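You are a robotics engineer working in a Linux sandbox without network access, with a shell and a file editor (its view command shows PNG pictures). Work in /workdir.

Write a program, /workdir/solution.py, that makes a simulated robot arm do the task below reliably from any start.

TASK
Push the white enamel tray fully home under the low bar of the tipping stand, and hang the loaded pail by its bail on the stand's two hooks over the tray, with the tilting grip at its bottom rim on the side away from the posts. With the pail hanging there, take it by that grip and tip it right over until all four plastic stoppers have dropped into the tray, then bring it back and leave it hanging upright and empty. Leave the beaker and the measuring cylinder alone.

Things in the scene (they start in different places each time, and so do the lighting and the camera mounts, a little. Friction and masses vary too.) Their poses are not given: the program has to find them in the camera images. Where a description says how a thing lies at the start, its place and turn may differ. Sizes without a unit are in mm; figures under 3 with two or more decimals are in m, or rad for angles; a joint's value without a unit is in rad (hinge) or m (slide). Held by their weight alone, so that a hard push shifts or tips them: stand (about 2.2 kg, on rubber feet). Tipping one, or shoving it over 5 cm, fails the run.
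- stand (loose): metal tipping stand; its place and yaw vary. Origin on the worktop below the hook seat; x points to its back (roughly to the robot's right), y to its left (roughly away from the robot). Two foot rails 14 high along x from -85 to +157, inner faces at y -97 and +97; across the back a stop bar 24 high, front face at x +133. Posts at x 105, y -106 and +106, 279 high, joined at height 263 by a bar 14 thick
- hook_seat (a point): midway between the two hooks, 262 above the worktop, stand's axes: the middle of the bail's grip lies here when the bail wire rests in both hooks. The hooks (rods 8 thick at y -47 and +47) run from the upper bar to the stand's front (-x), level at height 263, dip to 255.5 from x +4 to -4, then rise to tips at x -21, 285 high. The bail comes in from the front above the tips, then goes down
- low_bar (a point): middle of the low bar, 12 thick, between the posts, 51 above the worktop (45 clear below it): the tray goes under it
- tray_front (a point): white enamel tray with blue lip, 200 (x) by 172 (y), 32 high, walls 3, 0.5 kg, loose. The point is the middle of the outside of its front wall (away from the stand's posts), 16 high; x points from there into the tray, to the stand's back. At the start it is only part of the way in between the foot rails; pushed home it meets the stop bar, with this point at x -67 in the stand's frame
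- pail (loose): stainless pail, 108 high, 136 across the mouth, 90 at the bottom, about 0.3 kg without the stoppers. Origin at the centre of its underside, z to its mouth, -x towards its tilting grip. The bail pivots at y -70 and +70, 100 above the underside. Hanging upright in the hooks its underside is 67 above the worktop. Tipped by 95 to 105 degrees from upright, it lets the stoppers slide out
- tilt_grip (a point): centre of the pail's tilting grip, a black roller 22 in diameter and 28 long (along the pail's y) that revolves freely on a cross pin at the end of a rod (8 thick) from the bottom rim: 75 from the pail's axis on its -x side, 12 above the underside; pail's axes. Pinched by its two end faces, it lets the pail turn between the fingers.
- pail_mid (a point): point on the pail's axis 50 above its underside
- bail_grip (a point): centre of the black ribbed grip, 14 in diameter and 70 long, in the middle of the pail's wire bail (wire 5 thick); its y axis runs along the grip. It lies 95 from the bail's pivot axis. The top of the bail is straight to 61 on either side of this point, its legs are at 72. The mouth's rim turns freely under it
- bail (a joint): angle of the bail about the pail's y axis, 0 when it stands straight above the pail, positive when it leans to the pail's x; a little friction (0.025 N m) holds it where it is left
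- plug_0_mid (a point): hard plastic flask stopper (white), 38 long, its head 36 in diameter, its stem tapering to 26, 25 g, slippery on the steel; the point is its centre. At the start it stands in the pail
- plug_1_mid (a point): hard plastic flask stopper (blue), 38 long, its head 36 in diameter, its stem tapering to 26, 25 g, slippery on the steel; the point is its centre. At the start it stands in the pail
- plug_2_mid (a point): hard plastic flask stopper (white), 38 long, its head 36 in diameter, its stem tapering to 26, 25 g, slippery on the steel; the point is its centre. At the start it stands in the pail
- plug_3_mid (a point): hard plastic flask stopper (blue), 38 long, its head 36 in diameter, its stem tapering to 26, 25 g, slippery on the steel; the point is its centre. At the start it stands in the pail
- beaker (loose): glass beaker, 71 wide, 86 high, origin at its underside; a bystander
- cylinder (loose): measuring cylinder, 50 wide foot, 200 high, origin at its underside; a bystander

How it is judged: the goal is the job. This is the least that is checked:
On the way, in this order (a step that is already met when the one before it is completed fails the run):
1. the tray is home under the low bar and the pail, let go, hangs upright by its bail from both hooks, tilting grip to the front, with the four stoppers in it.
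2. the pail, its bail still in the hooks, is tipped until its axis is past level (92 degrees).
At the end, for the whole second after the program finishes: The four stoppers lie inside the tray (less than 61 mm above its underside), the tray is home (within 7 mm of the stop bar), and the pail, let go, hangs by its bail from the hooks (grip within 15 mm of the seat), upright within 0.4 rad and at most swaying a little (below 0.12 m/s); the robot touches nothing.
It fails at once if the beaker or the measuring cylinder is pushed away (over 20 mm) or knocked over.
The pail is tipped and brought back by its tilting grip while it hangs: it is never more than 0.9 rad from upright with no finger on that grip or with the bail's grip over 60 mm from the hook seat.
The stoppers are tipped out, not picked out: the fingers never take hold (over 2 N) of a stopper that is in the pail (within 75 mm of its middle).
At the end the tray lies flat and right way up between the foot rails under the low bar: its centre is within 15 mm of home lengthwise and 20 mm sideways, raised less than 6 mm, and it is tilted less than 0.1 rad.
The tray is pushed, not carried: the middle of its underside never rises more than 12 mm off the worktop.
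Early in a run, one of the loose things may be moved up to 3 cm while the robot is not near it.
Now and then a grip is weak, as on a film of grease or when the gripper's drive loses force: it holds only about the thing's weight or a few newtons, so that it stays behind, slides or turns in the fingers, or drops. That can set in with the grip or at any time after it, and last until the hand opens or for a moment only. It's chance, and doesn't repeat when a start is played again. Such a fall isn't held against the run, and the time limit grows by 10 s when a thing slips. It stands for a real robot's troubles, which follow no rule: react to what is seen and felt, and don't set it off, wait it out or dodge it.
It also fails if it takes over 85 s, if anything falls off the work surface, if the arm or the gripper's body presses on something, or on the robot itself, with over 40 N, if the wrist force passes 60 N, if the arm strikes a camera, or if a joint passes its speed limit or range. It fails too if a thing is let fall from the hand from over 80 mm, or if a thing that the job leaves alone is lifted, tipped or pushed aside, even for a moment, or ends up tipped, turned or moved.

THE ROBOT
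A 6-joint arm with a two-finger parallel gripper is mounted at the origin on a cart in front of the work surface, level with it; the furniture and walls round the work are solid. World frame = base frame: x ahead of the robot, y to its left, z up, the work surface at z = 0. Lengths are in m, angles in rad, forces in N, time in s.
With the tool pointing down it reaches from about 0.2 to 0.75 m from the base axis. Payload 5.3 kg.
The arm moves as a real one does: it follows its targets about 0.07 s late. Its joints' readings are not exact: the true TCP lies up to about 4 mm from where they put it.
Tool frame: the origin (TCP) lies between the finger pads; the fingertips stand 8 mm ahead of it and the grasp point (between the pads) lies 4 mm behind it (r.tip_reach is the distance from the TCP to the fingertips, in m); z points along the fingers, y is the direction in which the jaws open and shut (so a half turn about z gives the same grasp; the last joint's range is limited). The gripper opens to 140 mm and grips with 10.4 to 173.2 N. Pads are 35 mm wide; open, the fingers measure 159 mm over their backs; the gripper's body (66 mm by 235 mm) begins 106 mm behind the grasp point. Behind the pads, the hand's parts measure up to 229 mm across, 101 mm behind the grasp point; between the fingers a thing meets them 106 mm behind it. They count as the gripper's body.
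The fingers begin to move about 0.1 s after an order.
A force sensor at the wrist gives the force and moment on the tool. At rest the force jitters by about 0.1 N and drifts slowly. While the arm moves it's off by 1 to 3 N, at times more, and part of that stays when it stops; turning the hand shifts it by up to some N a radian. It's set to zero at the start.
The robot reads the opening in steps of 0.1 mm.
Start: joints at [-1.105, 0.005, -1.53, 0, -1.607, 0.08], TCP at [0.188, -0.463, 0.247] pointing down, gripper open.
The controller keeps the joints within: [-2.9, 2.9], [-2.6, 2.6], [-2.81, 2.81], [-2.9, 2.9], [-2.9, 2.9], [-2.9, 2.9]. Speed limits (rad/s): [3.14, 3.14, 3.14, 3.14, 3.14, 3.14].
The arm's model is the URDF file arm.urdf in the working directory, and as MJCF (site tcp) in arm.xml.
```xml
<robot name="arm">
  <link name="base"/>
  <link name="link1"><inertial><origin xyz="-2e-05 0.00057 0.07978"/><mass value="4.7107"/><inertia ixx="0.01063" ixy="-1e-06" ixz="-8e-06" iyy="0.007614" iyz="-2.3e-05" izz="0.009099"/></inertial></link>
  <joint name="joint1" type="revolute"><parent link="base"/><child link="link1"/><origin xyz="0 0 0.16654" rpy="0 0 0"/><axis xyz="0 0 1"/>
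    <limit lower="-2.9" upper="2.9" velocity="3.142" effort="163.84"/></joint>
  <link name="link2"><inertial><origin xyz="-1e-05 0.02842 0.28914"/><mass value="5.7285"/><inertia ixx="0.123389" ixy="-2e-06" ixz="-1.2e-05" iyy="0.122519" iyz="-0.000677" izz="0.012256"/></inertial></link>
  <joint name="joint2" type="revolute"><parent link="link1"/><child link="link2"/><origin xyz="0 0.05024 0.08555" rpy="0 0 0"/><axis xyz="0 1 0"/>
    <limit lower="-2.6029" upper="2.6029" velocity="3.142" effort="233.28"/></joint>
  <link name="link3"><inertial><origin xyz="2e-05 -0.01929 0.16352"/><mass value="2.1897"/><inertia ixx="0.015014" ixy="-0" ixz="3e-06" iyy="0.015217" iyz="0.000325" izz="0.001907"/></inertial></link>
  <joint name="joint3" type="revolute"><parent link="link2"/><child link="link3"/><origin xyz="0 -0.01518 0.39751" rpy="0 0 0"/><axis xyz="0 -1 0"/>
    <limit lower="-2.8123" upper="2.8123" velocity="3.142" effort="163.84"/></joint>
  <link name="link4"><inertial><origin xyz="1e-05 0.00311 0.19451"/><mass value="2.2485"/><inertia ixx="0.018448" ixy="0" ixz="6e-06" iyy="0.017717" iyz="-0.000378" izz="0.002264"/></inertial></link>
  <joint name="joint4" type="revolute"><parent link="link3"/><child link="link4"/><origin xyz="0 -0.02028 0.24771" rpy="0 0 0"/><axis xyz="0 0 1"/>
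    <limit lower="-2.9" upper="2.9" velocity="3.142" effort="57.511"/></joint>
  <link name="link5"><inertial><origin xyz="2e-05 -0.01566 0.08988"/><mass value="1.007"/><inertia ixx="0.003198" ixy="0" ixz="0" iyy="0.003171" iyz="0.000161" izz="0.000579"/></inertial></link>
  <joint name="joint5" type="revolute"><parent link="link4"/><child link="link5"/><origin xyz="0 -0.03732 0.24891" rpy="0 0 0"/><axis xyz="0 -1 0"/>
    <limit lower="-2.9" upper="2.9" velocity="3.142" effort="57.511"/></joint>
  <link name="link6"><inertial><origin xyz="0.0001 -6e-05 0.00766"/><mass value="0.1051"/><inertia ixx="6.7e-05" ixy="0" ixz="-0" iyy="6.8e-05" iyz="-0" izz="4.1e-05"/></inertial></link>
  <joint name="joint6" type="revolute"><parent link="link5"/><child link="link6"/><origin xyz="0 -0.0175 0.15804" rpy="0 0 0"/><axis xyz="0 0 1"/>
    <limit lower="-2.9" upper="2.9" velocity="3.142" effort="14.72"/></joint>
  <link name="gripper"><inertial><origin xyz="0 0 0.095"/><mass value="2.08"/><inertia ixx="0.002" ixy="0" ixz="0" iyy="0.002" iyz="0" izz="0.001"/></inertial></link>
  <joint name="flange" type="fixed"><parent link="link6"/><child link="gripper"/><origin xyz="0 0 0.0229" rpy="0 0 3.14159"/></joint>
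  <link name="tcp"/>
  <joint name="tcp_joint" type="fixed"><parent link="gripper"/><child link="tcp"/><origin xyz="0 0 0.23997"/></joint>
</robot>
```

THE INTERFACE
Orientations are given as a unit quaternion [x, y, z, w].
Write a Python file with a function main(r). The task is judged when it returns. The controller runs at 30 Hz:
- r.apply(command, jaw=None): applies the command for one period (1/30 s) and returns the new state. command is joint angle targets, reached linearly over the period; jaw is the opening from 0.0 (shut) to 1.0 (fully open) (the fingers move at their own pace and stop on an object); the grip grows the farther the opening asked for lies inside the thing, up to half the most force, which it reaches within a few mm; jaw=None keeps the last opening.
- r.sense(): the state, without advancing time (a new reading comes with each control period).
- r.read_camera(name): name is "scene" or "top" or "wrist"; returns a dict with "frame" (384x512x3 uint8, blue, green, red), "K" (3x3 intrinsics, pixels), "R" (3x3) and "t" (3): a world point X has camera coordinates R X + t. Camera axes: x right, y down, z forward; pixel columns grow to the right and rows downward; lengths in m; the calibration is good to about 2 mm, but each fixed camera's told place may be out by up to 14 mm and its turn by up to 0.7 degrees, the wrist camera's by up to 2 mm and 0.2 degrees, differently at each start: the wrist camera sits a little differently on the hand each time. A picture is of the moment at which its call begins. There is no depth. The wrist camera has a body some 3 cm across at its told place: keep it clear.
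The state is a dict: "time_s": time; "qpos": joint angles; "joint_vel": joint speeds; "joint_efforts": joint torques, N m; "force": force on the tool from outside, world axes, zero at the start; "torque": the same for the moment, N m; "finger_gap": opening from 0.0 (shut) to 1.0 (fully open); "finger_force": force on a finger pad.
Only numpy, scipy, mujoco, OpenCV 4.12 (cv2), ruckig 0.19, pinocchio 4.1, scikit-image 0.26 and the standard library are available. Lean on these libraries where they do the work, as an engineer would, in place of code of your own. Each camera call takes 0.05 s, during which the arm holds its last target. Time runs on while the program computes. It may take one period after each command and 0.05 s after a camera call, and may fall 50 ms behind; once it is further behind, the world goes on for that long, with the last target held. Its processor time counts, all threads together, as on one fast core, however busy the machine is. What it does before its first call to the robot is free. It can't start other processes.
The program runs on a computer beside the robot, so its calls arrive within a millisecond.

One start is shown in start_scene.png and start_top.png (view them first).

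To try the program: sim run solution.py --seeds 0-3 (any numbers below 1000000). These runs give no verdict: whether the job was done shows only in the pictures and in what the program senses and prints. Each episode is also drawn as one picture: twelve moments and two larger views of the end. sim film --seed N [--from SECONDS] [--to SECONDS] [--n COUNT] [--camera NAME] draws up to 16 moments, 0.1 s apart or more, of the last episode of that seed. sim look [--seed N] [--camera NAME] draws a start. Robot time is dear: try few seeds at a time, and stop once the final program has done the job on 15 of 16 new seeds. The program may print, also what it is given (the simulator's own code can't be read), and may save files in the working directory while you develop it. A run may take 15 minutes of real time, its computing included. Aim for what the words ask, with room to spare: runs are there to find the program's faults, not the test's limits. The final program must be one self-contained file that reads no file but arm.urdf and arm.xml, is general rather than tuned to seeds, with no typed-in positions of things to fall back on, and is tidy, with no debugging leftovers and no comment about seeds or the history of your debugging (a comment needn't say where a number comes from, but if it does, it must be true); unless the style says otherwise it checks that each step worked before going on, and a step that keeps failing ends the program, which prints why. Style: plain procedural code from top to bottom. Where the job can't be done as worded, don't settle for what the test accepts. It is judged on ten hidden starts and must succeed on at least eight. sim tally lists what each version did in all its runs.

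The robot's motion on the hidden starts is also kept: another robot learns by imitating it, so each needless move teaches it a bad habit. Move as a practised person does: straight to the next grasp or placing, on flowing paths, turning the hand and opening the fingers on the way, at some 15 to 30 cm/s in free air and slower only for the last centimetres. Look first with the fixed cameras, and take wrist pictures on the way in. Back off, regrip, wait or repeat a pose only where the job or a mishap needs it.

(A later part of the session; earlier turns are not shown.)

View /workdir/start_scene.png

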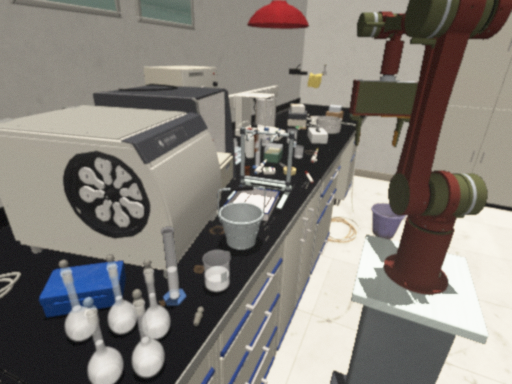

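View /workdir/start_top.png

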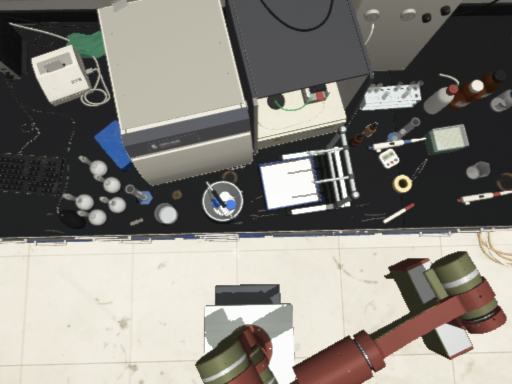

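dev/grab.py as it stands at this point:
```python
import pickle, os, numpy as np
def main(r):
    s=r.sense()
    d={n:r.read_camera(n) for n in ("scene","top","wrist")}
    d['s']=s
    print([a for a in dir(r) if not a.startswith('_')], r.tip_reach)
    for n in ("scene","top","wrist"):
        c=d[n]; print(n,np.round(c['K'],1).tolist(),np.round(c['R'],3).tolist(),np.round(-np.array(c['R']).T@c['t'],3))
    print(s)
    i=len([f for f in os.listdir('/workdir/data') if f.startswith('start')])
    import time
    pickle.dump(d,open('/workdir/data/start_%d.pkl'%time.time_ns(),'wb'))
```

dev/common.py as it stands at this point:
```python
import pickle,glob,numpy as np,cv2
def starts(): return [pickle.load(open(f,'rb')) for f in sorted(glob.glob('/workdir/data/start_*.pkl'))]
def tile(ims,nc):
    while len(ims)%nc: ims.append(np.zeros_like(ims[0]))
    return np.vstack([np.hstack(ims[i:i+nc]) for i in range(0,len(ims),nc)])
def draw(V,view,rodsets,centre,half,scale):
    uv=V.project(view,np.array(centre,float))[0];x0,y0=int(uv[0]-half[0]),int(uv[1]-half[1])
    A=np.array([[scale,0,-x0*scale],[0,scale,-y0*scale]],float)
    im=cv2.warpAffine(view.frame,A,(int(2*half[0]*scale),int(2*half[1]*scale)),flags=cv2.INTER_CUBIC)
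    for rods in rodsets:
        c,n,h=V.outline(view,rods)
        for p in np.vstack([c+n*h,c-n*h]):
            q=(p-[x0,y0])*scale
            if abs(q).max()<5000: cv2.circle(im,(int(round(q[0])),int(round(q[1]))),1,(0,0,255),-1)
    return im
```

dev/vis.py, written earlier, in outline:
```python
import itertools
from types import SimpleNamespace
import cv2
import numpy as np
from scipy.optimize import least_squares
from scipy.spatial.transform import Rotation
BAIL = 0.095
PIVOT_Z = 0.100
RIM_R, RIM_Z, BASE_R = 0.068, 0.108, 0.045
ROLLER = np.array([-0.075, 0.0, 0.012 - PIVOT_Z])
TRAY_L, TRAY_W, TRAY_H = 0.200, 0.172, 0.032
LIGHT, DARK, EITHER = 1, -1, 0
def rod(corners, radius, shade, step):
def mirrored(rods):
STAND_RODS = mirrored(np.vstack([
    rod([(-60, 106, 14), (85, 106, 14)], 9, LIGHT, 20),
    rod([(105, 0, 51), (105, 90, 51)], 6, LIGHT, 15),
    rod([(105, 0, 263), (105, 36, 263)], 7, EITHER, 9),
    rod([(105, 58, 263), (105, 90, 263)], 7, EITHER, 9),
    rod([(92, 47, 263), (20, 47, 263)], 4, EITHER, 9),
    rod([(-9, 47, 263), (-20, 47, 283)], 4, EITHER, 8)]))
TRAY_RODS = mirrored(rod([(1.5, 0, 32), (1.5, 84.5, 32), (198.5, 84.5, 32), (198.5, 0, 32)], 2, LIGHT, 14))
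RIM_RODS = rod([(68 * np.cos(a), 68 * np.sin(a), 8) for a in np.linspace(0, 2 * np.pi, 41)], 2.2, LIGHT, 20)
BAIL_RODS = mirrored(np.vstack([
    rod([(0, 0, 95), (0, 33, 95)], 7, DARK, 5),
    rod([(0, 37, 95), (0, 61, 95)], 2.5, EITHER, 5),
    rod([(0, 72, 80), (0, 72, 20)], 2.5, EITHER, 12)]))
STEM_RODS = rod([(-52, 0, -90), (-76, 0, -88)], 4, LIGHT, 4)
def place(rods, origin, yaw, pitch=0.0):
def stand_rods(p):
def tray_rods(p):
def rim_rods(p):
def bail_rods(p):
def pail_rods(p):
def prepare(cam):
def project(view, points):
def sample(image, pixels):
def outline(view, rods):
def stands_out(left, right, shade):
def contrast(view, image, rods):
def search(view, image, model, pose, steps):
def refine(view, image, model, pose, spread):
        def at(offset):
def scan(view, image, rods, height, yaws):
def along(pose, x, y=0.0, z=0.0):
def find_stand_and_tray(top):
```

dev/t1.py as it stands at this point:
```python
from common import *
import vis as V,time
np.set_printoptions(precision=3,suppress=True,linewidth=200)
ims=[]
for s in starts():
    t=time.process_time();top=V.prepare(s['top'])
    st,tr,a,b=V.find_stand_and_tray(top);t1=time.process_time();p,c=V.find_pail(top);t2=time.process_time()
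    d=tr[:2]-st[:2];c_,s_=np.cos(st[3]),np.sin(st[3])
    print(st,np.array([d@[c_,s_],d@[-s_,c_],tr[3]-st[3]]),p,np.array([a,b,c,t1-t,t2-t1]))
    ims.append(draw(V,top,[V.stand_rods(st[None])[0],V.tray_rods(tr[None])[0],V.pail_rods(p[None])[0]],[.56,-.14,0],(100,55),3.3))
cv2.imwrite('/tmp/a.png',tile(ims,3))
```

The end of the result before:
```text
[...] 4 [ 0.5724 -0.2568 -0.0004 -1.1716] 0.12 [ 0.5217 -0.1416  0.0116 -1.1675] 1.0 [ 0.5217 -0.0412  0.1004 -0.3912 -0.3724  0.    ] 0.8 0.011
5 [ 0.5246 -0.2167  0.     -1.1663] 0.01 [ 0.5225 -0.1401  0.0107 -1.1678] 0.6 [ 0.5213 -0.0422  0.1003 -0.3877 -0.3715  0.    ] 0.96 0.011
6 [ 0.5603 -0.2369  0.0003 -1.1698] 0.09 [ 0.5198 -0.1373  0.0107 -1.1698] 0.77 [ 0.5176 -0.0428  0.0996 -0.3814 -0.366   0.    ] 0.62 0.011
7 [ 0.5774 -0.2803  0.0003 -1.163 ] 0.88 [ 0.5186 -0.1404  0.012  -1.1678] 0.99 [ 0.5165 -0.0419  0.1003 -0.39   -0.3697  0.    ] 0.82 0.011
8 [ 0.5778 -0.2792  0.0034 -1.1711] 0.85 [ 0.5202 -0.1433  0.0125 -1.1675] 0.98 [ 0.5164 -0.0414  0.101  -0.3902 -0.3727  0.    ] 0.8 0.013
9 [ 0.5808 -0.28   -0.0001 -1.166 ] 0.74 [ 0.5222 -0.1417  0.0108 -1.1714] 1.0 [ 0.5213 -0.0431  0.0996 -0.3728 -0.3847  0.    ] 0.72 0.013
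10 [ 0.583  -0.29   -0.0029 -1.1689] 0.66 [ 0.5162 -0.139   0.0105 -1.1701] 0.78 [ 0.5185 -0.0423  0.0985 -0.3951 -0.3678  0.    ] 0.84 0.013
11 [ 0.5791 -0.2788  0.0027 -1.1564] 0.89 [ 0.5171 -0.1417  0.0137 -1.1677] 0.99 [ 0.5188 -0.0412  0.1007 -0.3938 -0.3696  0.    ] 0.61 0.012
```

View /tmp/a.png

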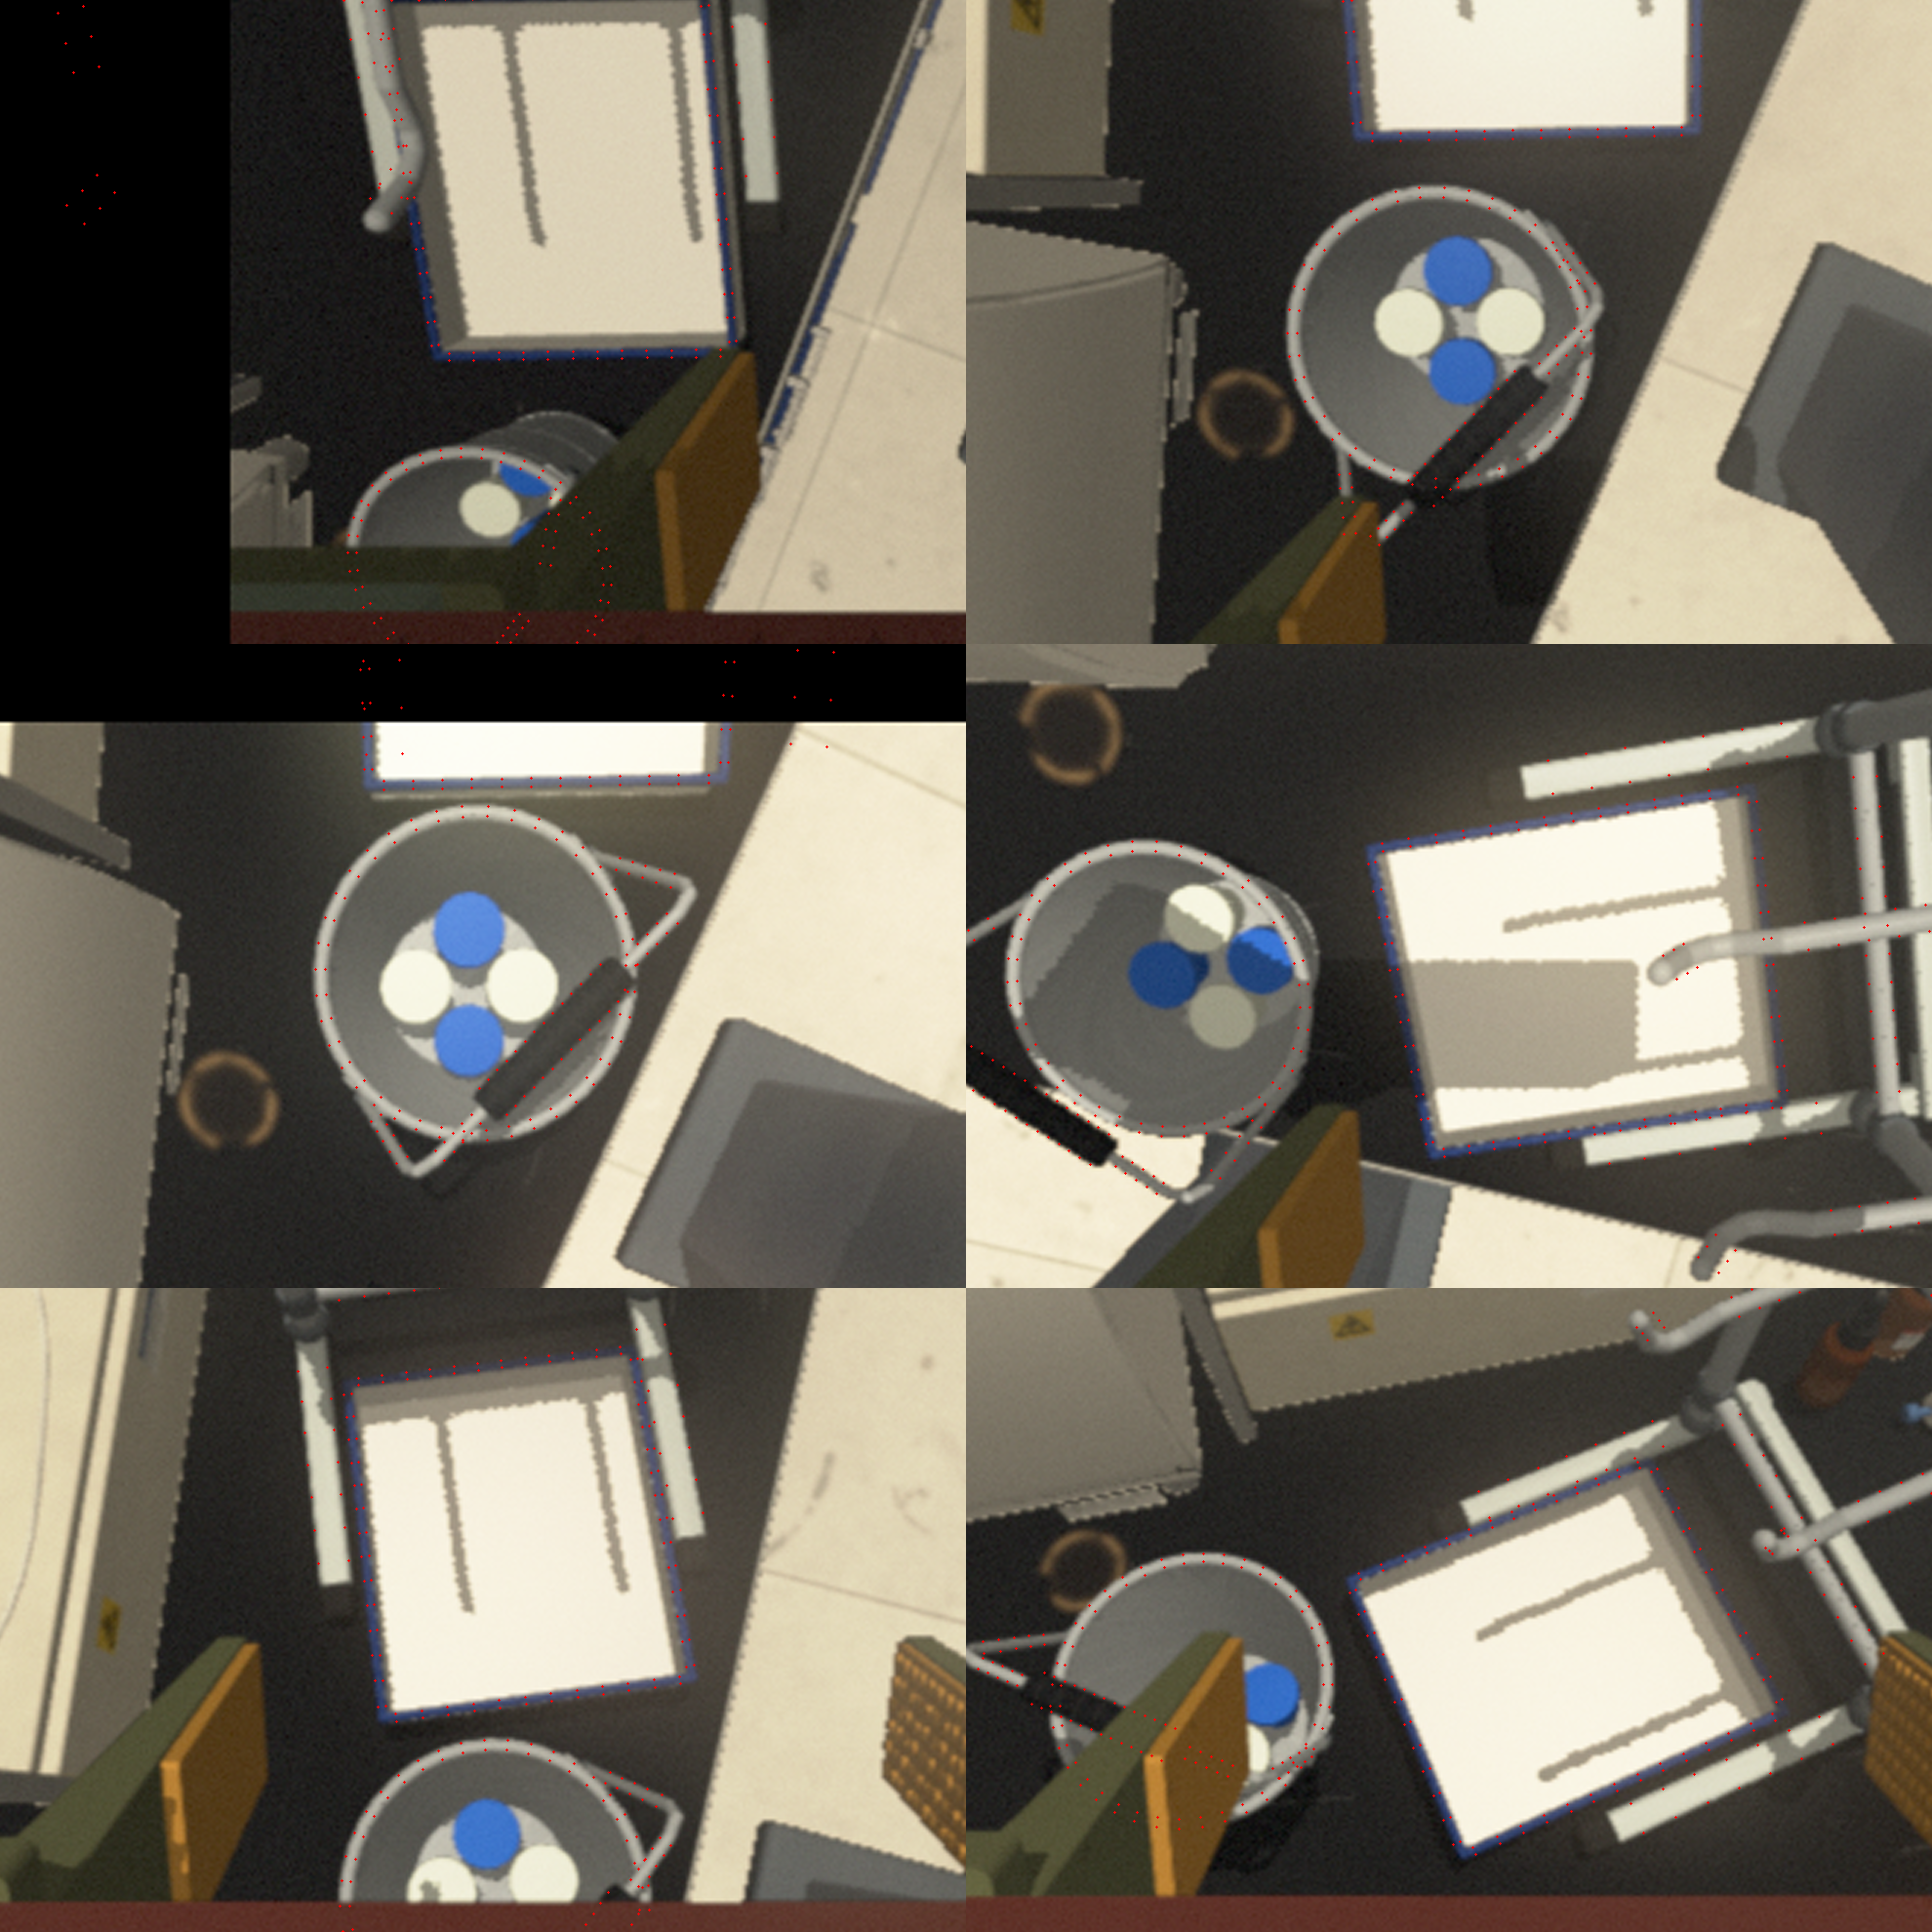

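```bash
cd /workdir/dev; cat > clear.py <<'E'
import numpy as np,itertools
from scipy.spatial.transform import Rotation as Rot
def rot(p): return Rot.from_euler('ZYX',p[3:]).as_matrix()@np.diag([1.,-1,-1])
def box(a,b,n): return np.array(list(itertools.product(*[np.linspace(x,y,k) for x,y,k in zip(a,b,n)])))
HAND=np.vstack([box((-.033,-.118,-.105),(.033,.118,-.22),(3,9,6)),box((.07,-.04,-.183),(.1,-.01,-.213),(2,2,2)),box((-.04,-.04,-.22),(.04,.04,-.42),(2,2,6))])
def obb(P,a,b,depth,h):
    a=np.array(a);b=np.array(b);u=(b-a);L=np.linalg.norm(u);u/=L;n=np.array([u[1],-u[0]])
    if n[0]<0:n=-n
    q=np.c_[(P[:,:2]-a)@u-L/2,(P[:,:2]-a)@n-depth/2,P[:,2]];d=np.abs(q)-[L/2,depth/2,h]
    return (np.linalg.norm(np.maximum(d,0),axis=1)+np.minimum(d.max(1),0)).min()
def furn(P): return min(obb(P,(.660,-.02),(.577,.36),.5,.385),obb(P,(.72,-.042),(.792,-.358),.4,.13),obb(P,(.708,-.03),(.710,-.042),.4,.43))
def hand(p): return HAND@rot(p).T+p[:3]
def hung(P,st):
    c,s=np.cos(st[3]),np.sin(st[3]);d=P-st[:3];x=d[:,0]*c+d[:,1]*s;y=-d[:,0]*s+d[:,1]*c;z=d[:,2]
    r=np.hypot(x,y);zz=np.clip(z,.067,.175);dp=np.hypot(np.maximum(r-(.047+(zz-.067)*.213),0),z-zz)
    dh=np.sqrt((x-np.clip(x,-.021,.105))**2+(abs(y)-.047)**2+(z-np.clip(z,.255,.285))**2)-.004
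    return min(dp.min(),dh.min())
def W(st,x,y,z,dy,p,r):
    c,s=np.cos(st[3]),np.sin(st[3]);return np.array([st[0]+c*x-s*y,st[1]+s*x+c*y,z,st[3]+dy,p,r])
if __name__=='__main__':
    S=[np.array([x,y,0,a]) for x in(.56,.615) for y in(-.32,-.235) for a in(-1.48,-1.3,-1.15)]
    for name,x,z in(('push0',-.195,.022),('pushmid',-.14,.022),('push1',-.085,.022),('roller',-.075,.079)):
        for dy in (0,-.5):
          for p in(0,-.2,-.35,-.5):
            print(name,dy,p,[ '%.0f/%.0f'%(1000*min(furn(hand(W(s,x,0,z,dy,p,r))) for s in S),1000*hung(hand(W(S[0],x,0,z,dy,p,r)),S[0])) for r in(0,.2,.35,.5,.65)])
    for r in (0,.15,.3): print('bail',r,[round(1000*min(furn(hand(np.array([x,y,.19,a,0,r]))) for a in np.linspace(-2.5,-.6,20))) for x,y in((.51,.13),(.54,.13),(.56,.13),(.56,0))])
E
python3 clear.py
```

```text
push0 0 0 ['-15/39', '-16/40', '-13/43', '9/47', '31/56']
push0 0 -0.2 ['-54/79', '-35/79', '-16/82', '5/85', '28/89']
push0 0 -0.35 ['-65/108', '-38/108', '-18/110', '3/113', '25/115']
push0 0 -0.5 ['-68/137', '-39/137', '-20/138', '0/138', '23/140']
push0 -0.5 0 ['5/36', '11/57', '11/71', '12/75', '22/82']
push0 -0.5 -0.2 ['-29/69', '-17/89', '-18/100', '-12/103', '4/111']
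push0 -0.5 -0.35 ['-57/96', '-43/113', '-35/121', '-25/126', '-8/133']
push0 -0.5 -0.5 ['-83/123', '-67/138', '-50/143', '-36/149', '-19/156']
pushmid 0 0 ['5/24', '20/28', '34/22', '39/22', '50/25']
pushmid 0 -0.2 ['-16/47', '-9/46', '5/45', '14/48', '35/52']
pushmid 0 -0.35 ['-29/66', '-20/66', '-7/67', '10/70', '32/73']
pushmid 0 -0.5 ['-57/90', '-27/90', '-14/91', '7/93', '30/96']
pushmid -0.5 0 ['12/21', '36/22', '56/21', '59/22', '60/27']
pushmid -0.5 -0.2 ['-2/46', '13/50', '16/51', '19/51', '26/57']
pushmid -0.5 -0.35 ['-40/59', '-10/69', '-12/72', '-4/74', '6/80']
pushmid -0.5 -0.5 ['-76/79', '-29/88', '-37/92', '-19/97', '-6/102']
push1 0 0 ['13/0', '40/0', '64/0', '87/0', '98/0']
push1 0 -0.2 ['10/8', '34/13', '52/11', '63/13', '71/13']
push1 0 -0.35 ['-5/29', '13/30', '27/30', '42/31', '53/33']
push1 0 -0.5 ['-16/46', '-10/47', '10/47', '27/49', '40/51']
push1 -0.5 0 ['19/0', '42/-3', '62/0', '82/0', '101/0']
push1 -0.5 -0.2 ['7/3', '25/2', '44/2', '59/3', '67/7']
push1 -0.5 -0.35 ['-14/20', '11/20', '29/22', '24/24', '38/28']
push1 -0.5 -0.5 ['-37/36', '-18/38', '-1/42', '-6/45', '13/50']
roller 0 0 ['56/3', '71/1', '84/2', '96/0', '108/5']
roller 0 -0.2 ['27/3', '49/11', '61/2', '73/2', '79/11']
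roller 0 -0.35 ['3/17', '23/17', '34/17', '51/18', '61/21']
roller 0 -0.5 ['-15/29', '-8/29', '16/31', '33/33', '46/34']
roller -0.5 0 ['58/4', '85/-2', '104/6', '115/10', '116/14']
roller -0.5 -0.2 ['37/13', '51/10', '68/9', '68/19', '74/25']
roller -0.5 -0.35 ['3/14', '13/19', '35/23', '33/28', '44/35']
roller -0.5 -0.5 ['-27/21', '-13/28', '8/33', '4/39', '20/45']
bail 0 [-8, -37, -57, -29]
bail 0.15 [8, -21, -41, -13]
bail 0.3 [26, -3, -22, 5]
```

```bash
cd /workdir; sim run dev/grab.py --seeds 12-23 | grep -c ran; cd dev; sed -i 's/TRAY_RODS = .*/TRAY_RODS = mirrored(rod([(-0.5, 0, 32), (-0.5, 86.5, 32), (200.5, 86.5, 32), (200.5, 0, 32)], 2.2, LIGHT, 14))/; s/STEM_RODS = .*/STEM_RODS = rod([(-52, 0, -92), (-76, 0, -88)], 4, LIGHT, 3)/' vis.py
cat >> vis.py <<'E'


def stem_evidence(view, pail):
    """Positive if the picture shows the tilting grip's stem on the pail's -x side, negative if opposite."""
    stems = place(STEM_RODS, np.tile(pail[:3], (2, 1)), pail[3] + np.array([0, np.pi]))
    middle = (stems[..., 0:3] + stems[..., 3:6]) / 2
    hidden = np.zeros(middle.shape[:2], bool)
    for height in np.linspace(0.03, RIM_Z, 5):
        on_ray = middle + (view.eye - middle) * (height - middle[..., 2:]) / (view.eye[2] - middle[..., 2:])
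        radius = BASE_R + (RIM_R + 0.003 - BASE_R) * height / RIM_Z
        hidden |= np.linalg.norm(on_ray[..., :2] - pail[:2], axis=-1) < radius
    centre, normal, half = outline(view, stems)
    side = normal * (half + 2)
    m=sample(view.grey, centre);l=sample(view.grey, centre+side);r=sample(view.grey, centre-side)
    c=np.minimum(m-l,m-r)
    return np.where(hidden,np.nan,c),stems
E
cat > t3.py <<'E'
from common import *
import vis as V,time
np.set_printoptions(precision=2,suppress=True,linewidth=200)
ims=[]
for i,s in enumerate(starts()):
    top=V.prepare(s['top']);sc=V.prepare(s['scene'])
    st,tr,a,b=V.find_stand_and_tray(top);p,c=V.find_pail(top)
    p2=V.search(sc,sc.grey,V.pail_rods,p,{0:(.05,.003),1:(.1,.005)})
    p2,d=V.refine(sc,sc.grey,V.pail_rods,p2,[.01,.01,.01,0,0,0])
    print(i,st.round(3).tolist(),p.round(3).tolist(),np.array([a,b,c,d]),((p2-p)*1000)[:3])
    row=[]
    for v,q in((top,p),(sc,p2)):
        e,stems=V.stem_evidence(v,q);print('   ',e[0],e[1])
        v.frame=(255*(v.frame/255.)**.7).astype('u1')
        im=draw(V,v,[V.rim_rods(q[None])[0][::4],stems[0][-1:]],q[:3]-[0,0,.03],(40,40),3);cv2.putText(im,str(i),(5,20),0,.7,(0,255,0));ims.append(im)
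cv2.imwrite('/tmp/a.png',tile(ims,8))
E
python3 t3.py
```

View /tmp/a.png

```text
12
0 [0.57, -0.264, 0.0, -1.166] [0.51, -0.028, 0.1, -0.393, -0.361, 0.0] [0.98 0.94 0.76 0.57] [ 7.89 -1.96 -0.94]
    [ nan  nan  nan  nan 0.38 0.61 0.69 0.68] [nan nan nan nan nan nan nan nan]
    [-0.18 -0.14 -0.09 -0.02  0.06  0.17  0.3   0.44] [nan nan nan nan nan nan nan nan]
1 [0.604, -0.252, 0.0, -1.452] [0.508, 0.12, 0.1, -1.164, -0.003, 0.0] [0.95 0.99 0.83 0.6 ] [-14.79 -13.1   -3.83]
    [nan nan nan nan nan nan nan nan] [  nan   nan   nan   nan   nan   nan   nan -0.19]
    [0.4  0.45 0.5  0.55 0.6  0.63 0.65 0.67] [nan nan nan nan nan nan nan nan]
2 [0.574, -0.273, 0.0, -1.265] [0.494, 0.137, 0.1, 1.217, -0.156, 0.0] [0.87 0.96 0.87 0.81] [ 4.65 12.85 -1.38]
    [ nan  nan  nan 0.06 0.26 0.58 0.64 0.64] [nan nan nan nan nan nan nan nan]
    [nan nan nan nan nan nan nan nan] [-0.18 -0.18 -0.09 -0.    0.02 -0.02 -0.09 -0.12]
3 [0.582, -0.275, 0.0, -1.428] [0.485, 0.118, 0.1, 1.464, -0.029, 0.0] [0.92 0.99 0.83 0.55] [-13.29  -4.72 -19.54]
    [  nan   nan   nan   nan -0.12 -0.12 -0.09  0.  ] [nan nan nan nan nan nan nan nan]
    [nan nan nan nan nan nan nan nan] [-0.18 -0.2  -0.25 -0.33 -0.37 -0.38 -0.36 -0.37]
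4 [0.582, -0.302, 0.0, -1.434] [0.492, 0.087, 0.1, -0.341, 0.012, 0.0] [0.9  1.   0.85 0.79] [ 13.71 -10.28   0.46]
    [  nan   nan   nan   nan   nan -0.14 -0.12 -0.07] [nan nan nan nan nan nan nan nan]
    [-0.07 -0.18 -0.22 -0.16 -0.08 -0.02 -0.01  0.  ] [nan nan nan nan nan nan nan nan]
5 [0.554, -0.26, 0.0, -1.363] [0.451, 0.133, 0.1, -0.89, 0.397, 0.0] [0.91 0.97 0.79 0.8 ] [12.19 -1.9   2.34]
    [nan nan nan nan nan nan nan nan] [  nan   nan   nan   nan   nan   nan   nan -0.19]
    [0.12 0.16 0.22 0.27 0.28 0.34 0.37 0.39] [nan nan nan nan nan nan nan nan]
6 [0.592, -0.237, 0.0, -1.332] [0.527, -0.002, 0.1, -1.325, 0.374, 0.0] [0.92 0.99 0.91 0.63] [13.8   5.99  5.45]
    [nan nan nan nan nan nan nan 0.4] [nan nan nan nan nan nan nan nan]
    [0.04 0.13 0.24 0.38 0.5  0.59 0.65 0.7 ] [nan nan nan nan nan nan nan nan]
7 [0.583, -0.256, 0.0, -1.381] [0.501, 0.114, 0.1, 0.488, 0.097, 0.0] [0.84 0.97 0.81 0.61] [ -9.58  -3.66 -10.3 ]
    [  nan   nan   nan -0.01 -0.03 -0.    0.   -0.  ] [nan nan nan nan nan nan nan nan]
    [-0.26 -0.17 -0.07 -0.02 -0.01 -0.06 -0.1  -0.15] [ 0.07  0.22  0.25  0.24  0.17  0.06 -0.01 -0.05]
8 [0.589, -0.241, 0.0, -1.214] [0.459, 0.092, 0.1, -1.557, -0.028, 0.0] [0.92 0.96 0.78 0.58] [ 9.87 -0.84  4.1 ]
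    [nan nan nan nan nan nan nan nan] [  nan   nan   nan   nan   nan   nan -0.15 -0.18]
    [-0.07 -0.13 -0.21 -0.3  -0.36 -0.37 -0.39 -0.35] [nan nan nan nan nan nan nan nan]
9 [0.589, -0.282, 0.0, -1.431] [0.51, 0.076, 0.1, 0.678, -0.237, 0.0] [0.93 0.99 0.84 0.69] [-21.68  -4.84  -4.7 ]
    [  nan   nan   nan  0.08  0.03 -0.12 -0.17 -0.16] [nan nan nan nan nan nan nan nan]
    [-0.53 -0.53 -0.33 -0.11 -0.05 -0.08 -0.12 -0.11] [ 0.14  0.35  0.53  0.58  0.47  0.27 -0.09 -0.11]
10 [0.595, -0.321, 0.0, -1.412] [0.507, 0.115, 0.1, -0.727, -0.289, 0.0] [0.86 0.94 0.75 0.5 ] [ 1.21 -8.31 -2.94]
    [ nan  nan  nan  nan  nan  nan 0.15 0.36] [nan nan nan nan nan nan nan nan]
    [-0.1  -0.07  0.03  0.15  0.3   0.44  0.55  0.62] [nan nan nan nan nan nan nan nan]
11 [0.601, -0.237, 0.0, -1.43] [0.48, 0.117, 0.1, 1.274, 0.138, 0.0] [0.83 0.98 0.74 0.46] [12.63 -1.6  -1.65]
    [ nan  nan  nan  nan 0.18 0.52 0.75 0.73] [nan nan nan nan nan nan nan nan]
    [nan nan nan nan nan nan nan nan] [-0.38 -0.47 -0.43 -0.24 -0.05 -0.03 -0.04 -0.02]
12 [0.56, -0.203, 0.0, -1.408] [0.504, 0.106, 0.1, 1.251, -0.379, 0.0] [0.94 1.   0.76 0.75] [ -4.82 -10.22   2.04]
    [ nan  nan  nan  nan 0.23 0.54 0.7  0.65] [nan nan nan nan nan nan nan nan]
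    [nan nan nan nan nan nan nan nan] [-0.09 -0.17 -0.2  -0.14 -0.05 -0.03 -0.02 -0.  ]
13 [0.606, -0.214, 0.0, -1.333] [0.519, 0.072, 0.1, -0.881, 0.128, 0.0] [0.94 0.98 0.86 0.4 ] [  6.   -13.17  -9.4 ]
    [  nan   nan   nan   nan   nan   nan -0.22 -0.15] [nan nan nan nan nan nan nan nan]
    [-0.02 -0.06 -0.1  -0.12 -0.16 -0.17 -0.15 -0.12] [nan nan nan nan nan nan nan nan]
14 [0.586, -0.295, 0.0, -1.318] [0.523, -0.003, 0.1, -1.481, 0.048, 0.0] [0.88 0.95 0.87 0.65] [-23.04 -10.48   4.24]
    [ nan  nan  nan  nan  nan  nan  nan 0.18] [nan nan nan nan nan nan nan nan]
    [0.04 0.13 0.24 0.37 0.49 0.57 0.64 0.68] [nan nan nan nan nan nan nan nan]
15 [0.58, -0.258, 0.0, -1.425] [0.515, 0.115, 0.1, -0.823, 0.199, 0.0] [0.93 0.98 0.79 0.74] [ -5.13 -22.66 -16.39]
    [  nan   nan   nan   nan   nan   nan   nan -0.23] [nan nan nan nan nan nan nan nan]
    [-0.   -0.08 -0.15 -0.21 -0.3  -0.31 -0.28 -0.22] [nan nan nan nan nan nan nan nan]
16 [0.583, -0.344, 0.0, -1.335] [0.51, -0.007, 0.1, 1.244, 0.001, 0.0] [0.75 0.92 0.86 0.63] [31.35 -9.28 -1.13]
    [ nan  nan  nan  nan  nan  nan  nan 0.17] [nan nan nan nan nan nan nan nan]
    [nan nan nan nan nan nan nan nan] [ 0.01 -0.02 -0.07 -0.09 -0.08 -0.03 -0.   -0.  ]
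17 [0.588, -0.234, 0.0, -1.425] [0.54, 0.009, 0.1, 0.395, -0.286, 0.0] [0.84 0.98 0.81 0.48] [-13.12  -3.1   -2.59]
    [  nan   nan   nan  0.08  0.1   0.2   0.02 -0.08] [nan nan nan nan nan nan nan nan]
    [-0.13 -0.08 -0.13 -0.16 -0.16 -0.12 -0.06 -0.04] [ 0.09  0.24  0.36  0.42  0.34  0.21 -0.03 -0.16]
18 [0.573, -0.266, 0.0, -1.431] [0.484, 0.148, 0.1, -1.355, -0.032, 0.0] [0.91 0.98 0.78 0.77] [-10.26 -11.54  -5.91]
    [nan nan nan nan nan nan nan nan] [  nan   nan   nan   nan   nan -0.13 -0.13  0.  ]
    [-0.14 -0.12 -0.06  0.1   0.3   0.47  0.6   0.58] [nan nan nan nan nan nan nan nan]
19 [0.584, -0.243, 0.0, -1.341] [0.445, 0.113, 0.1, -1.079, 0.288, 0.0] [0.95 0.99 0.76 0.79] [ 11.86  15.53 -16.45]
    [nan nan nan nan nan nan nan nan] [  nan   nan   nan   nan   nan   nan   nan -0.28]
    [0.17 0.29 0.44 0.6  0.68 0.76 0.8  0.8 ] [nan nan nan nan nan nan nan nan]
20 [0.576, -0.288, 0.0, -1.278] [0.487, 0.054, 0.1, -1.411, -0.235, 0.0] [0.91 0.83 0.64 0.39] [-24.32 -77.23  -2.56]
    [nan nan nan nan nan nan nan nan] [ nan  nan  nan  nan  nan  nan  nan 0.35]
    [-0.04 -0.04 -0.03 -0.03 -0.03 -0.03 -0.03 -0.03] [nan nan nan nan nan nan nan nan]
21 [0.6, -0.283, 0.0, -1.43] [0.515, 0.153, 0.1, 1.261, 0.239, 0.0] [0.87 0.96 0.87 0.7 ] [-10.16 -26.91   3.24]
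    [  nan   nan   nan -0.08 -0.03 -0.01 -0.02 -0.02] [nan nan nan nan nan nan nan nan]
    [nan nan nan nan nan nan nan nan] [ 0.17  0.18  0.12  0.06  0.01 -0.02 -0.01  0.02]
22 [0.561, -0.206, 0.0, -1.432] [0.521, 0.062, 0.1, -0.054, 0.268, 0.0] [0.94 0.9  0.75 0.31] [-13.59   8.91  -1.41]
    [  nan   nan   nan -0.07 -0.02 -0.03  0.    0.  ] [nan nan nan nan nan nan nan nan]
    [-0.02 -0.   -0.02 -0.01 -0.02 -0.03 -0.02 -0.01] [  nan   nan   nan   nan -0.06 -0.14 -0.27 -0.37]
23 [0.569, -0.25, 0.0, -1.266] [0.452, 0.101, 0.1, 1.301, 0.06, 0.0] [0.91 0.97 0.71 0.64] [ -9.47   2.51 -12.14]
    [  nan   nan   nan   nan   nan -0.01 -0.18 -0.22] [nan nan nan nan nan nan nan nan]
    [nan nan nan nan nan nan nan nan] [0.23 0.28 0.26 0.2  0.09 0.12 0.15 0.24]
```

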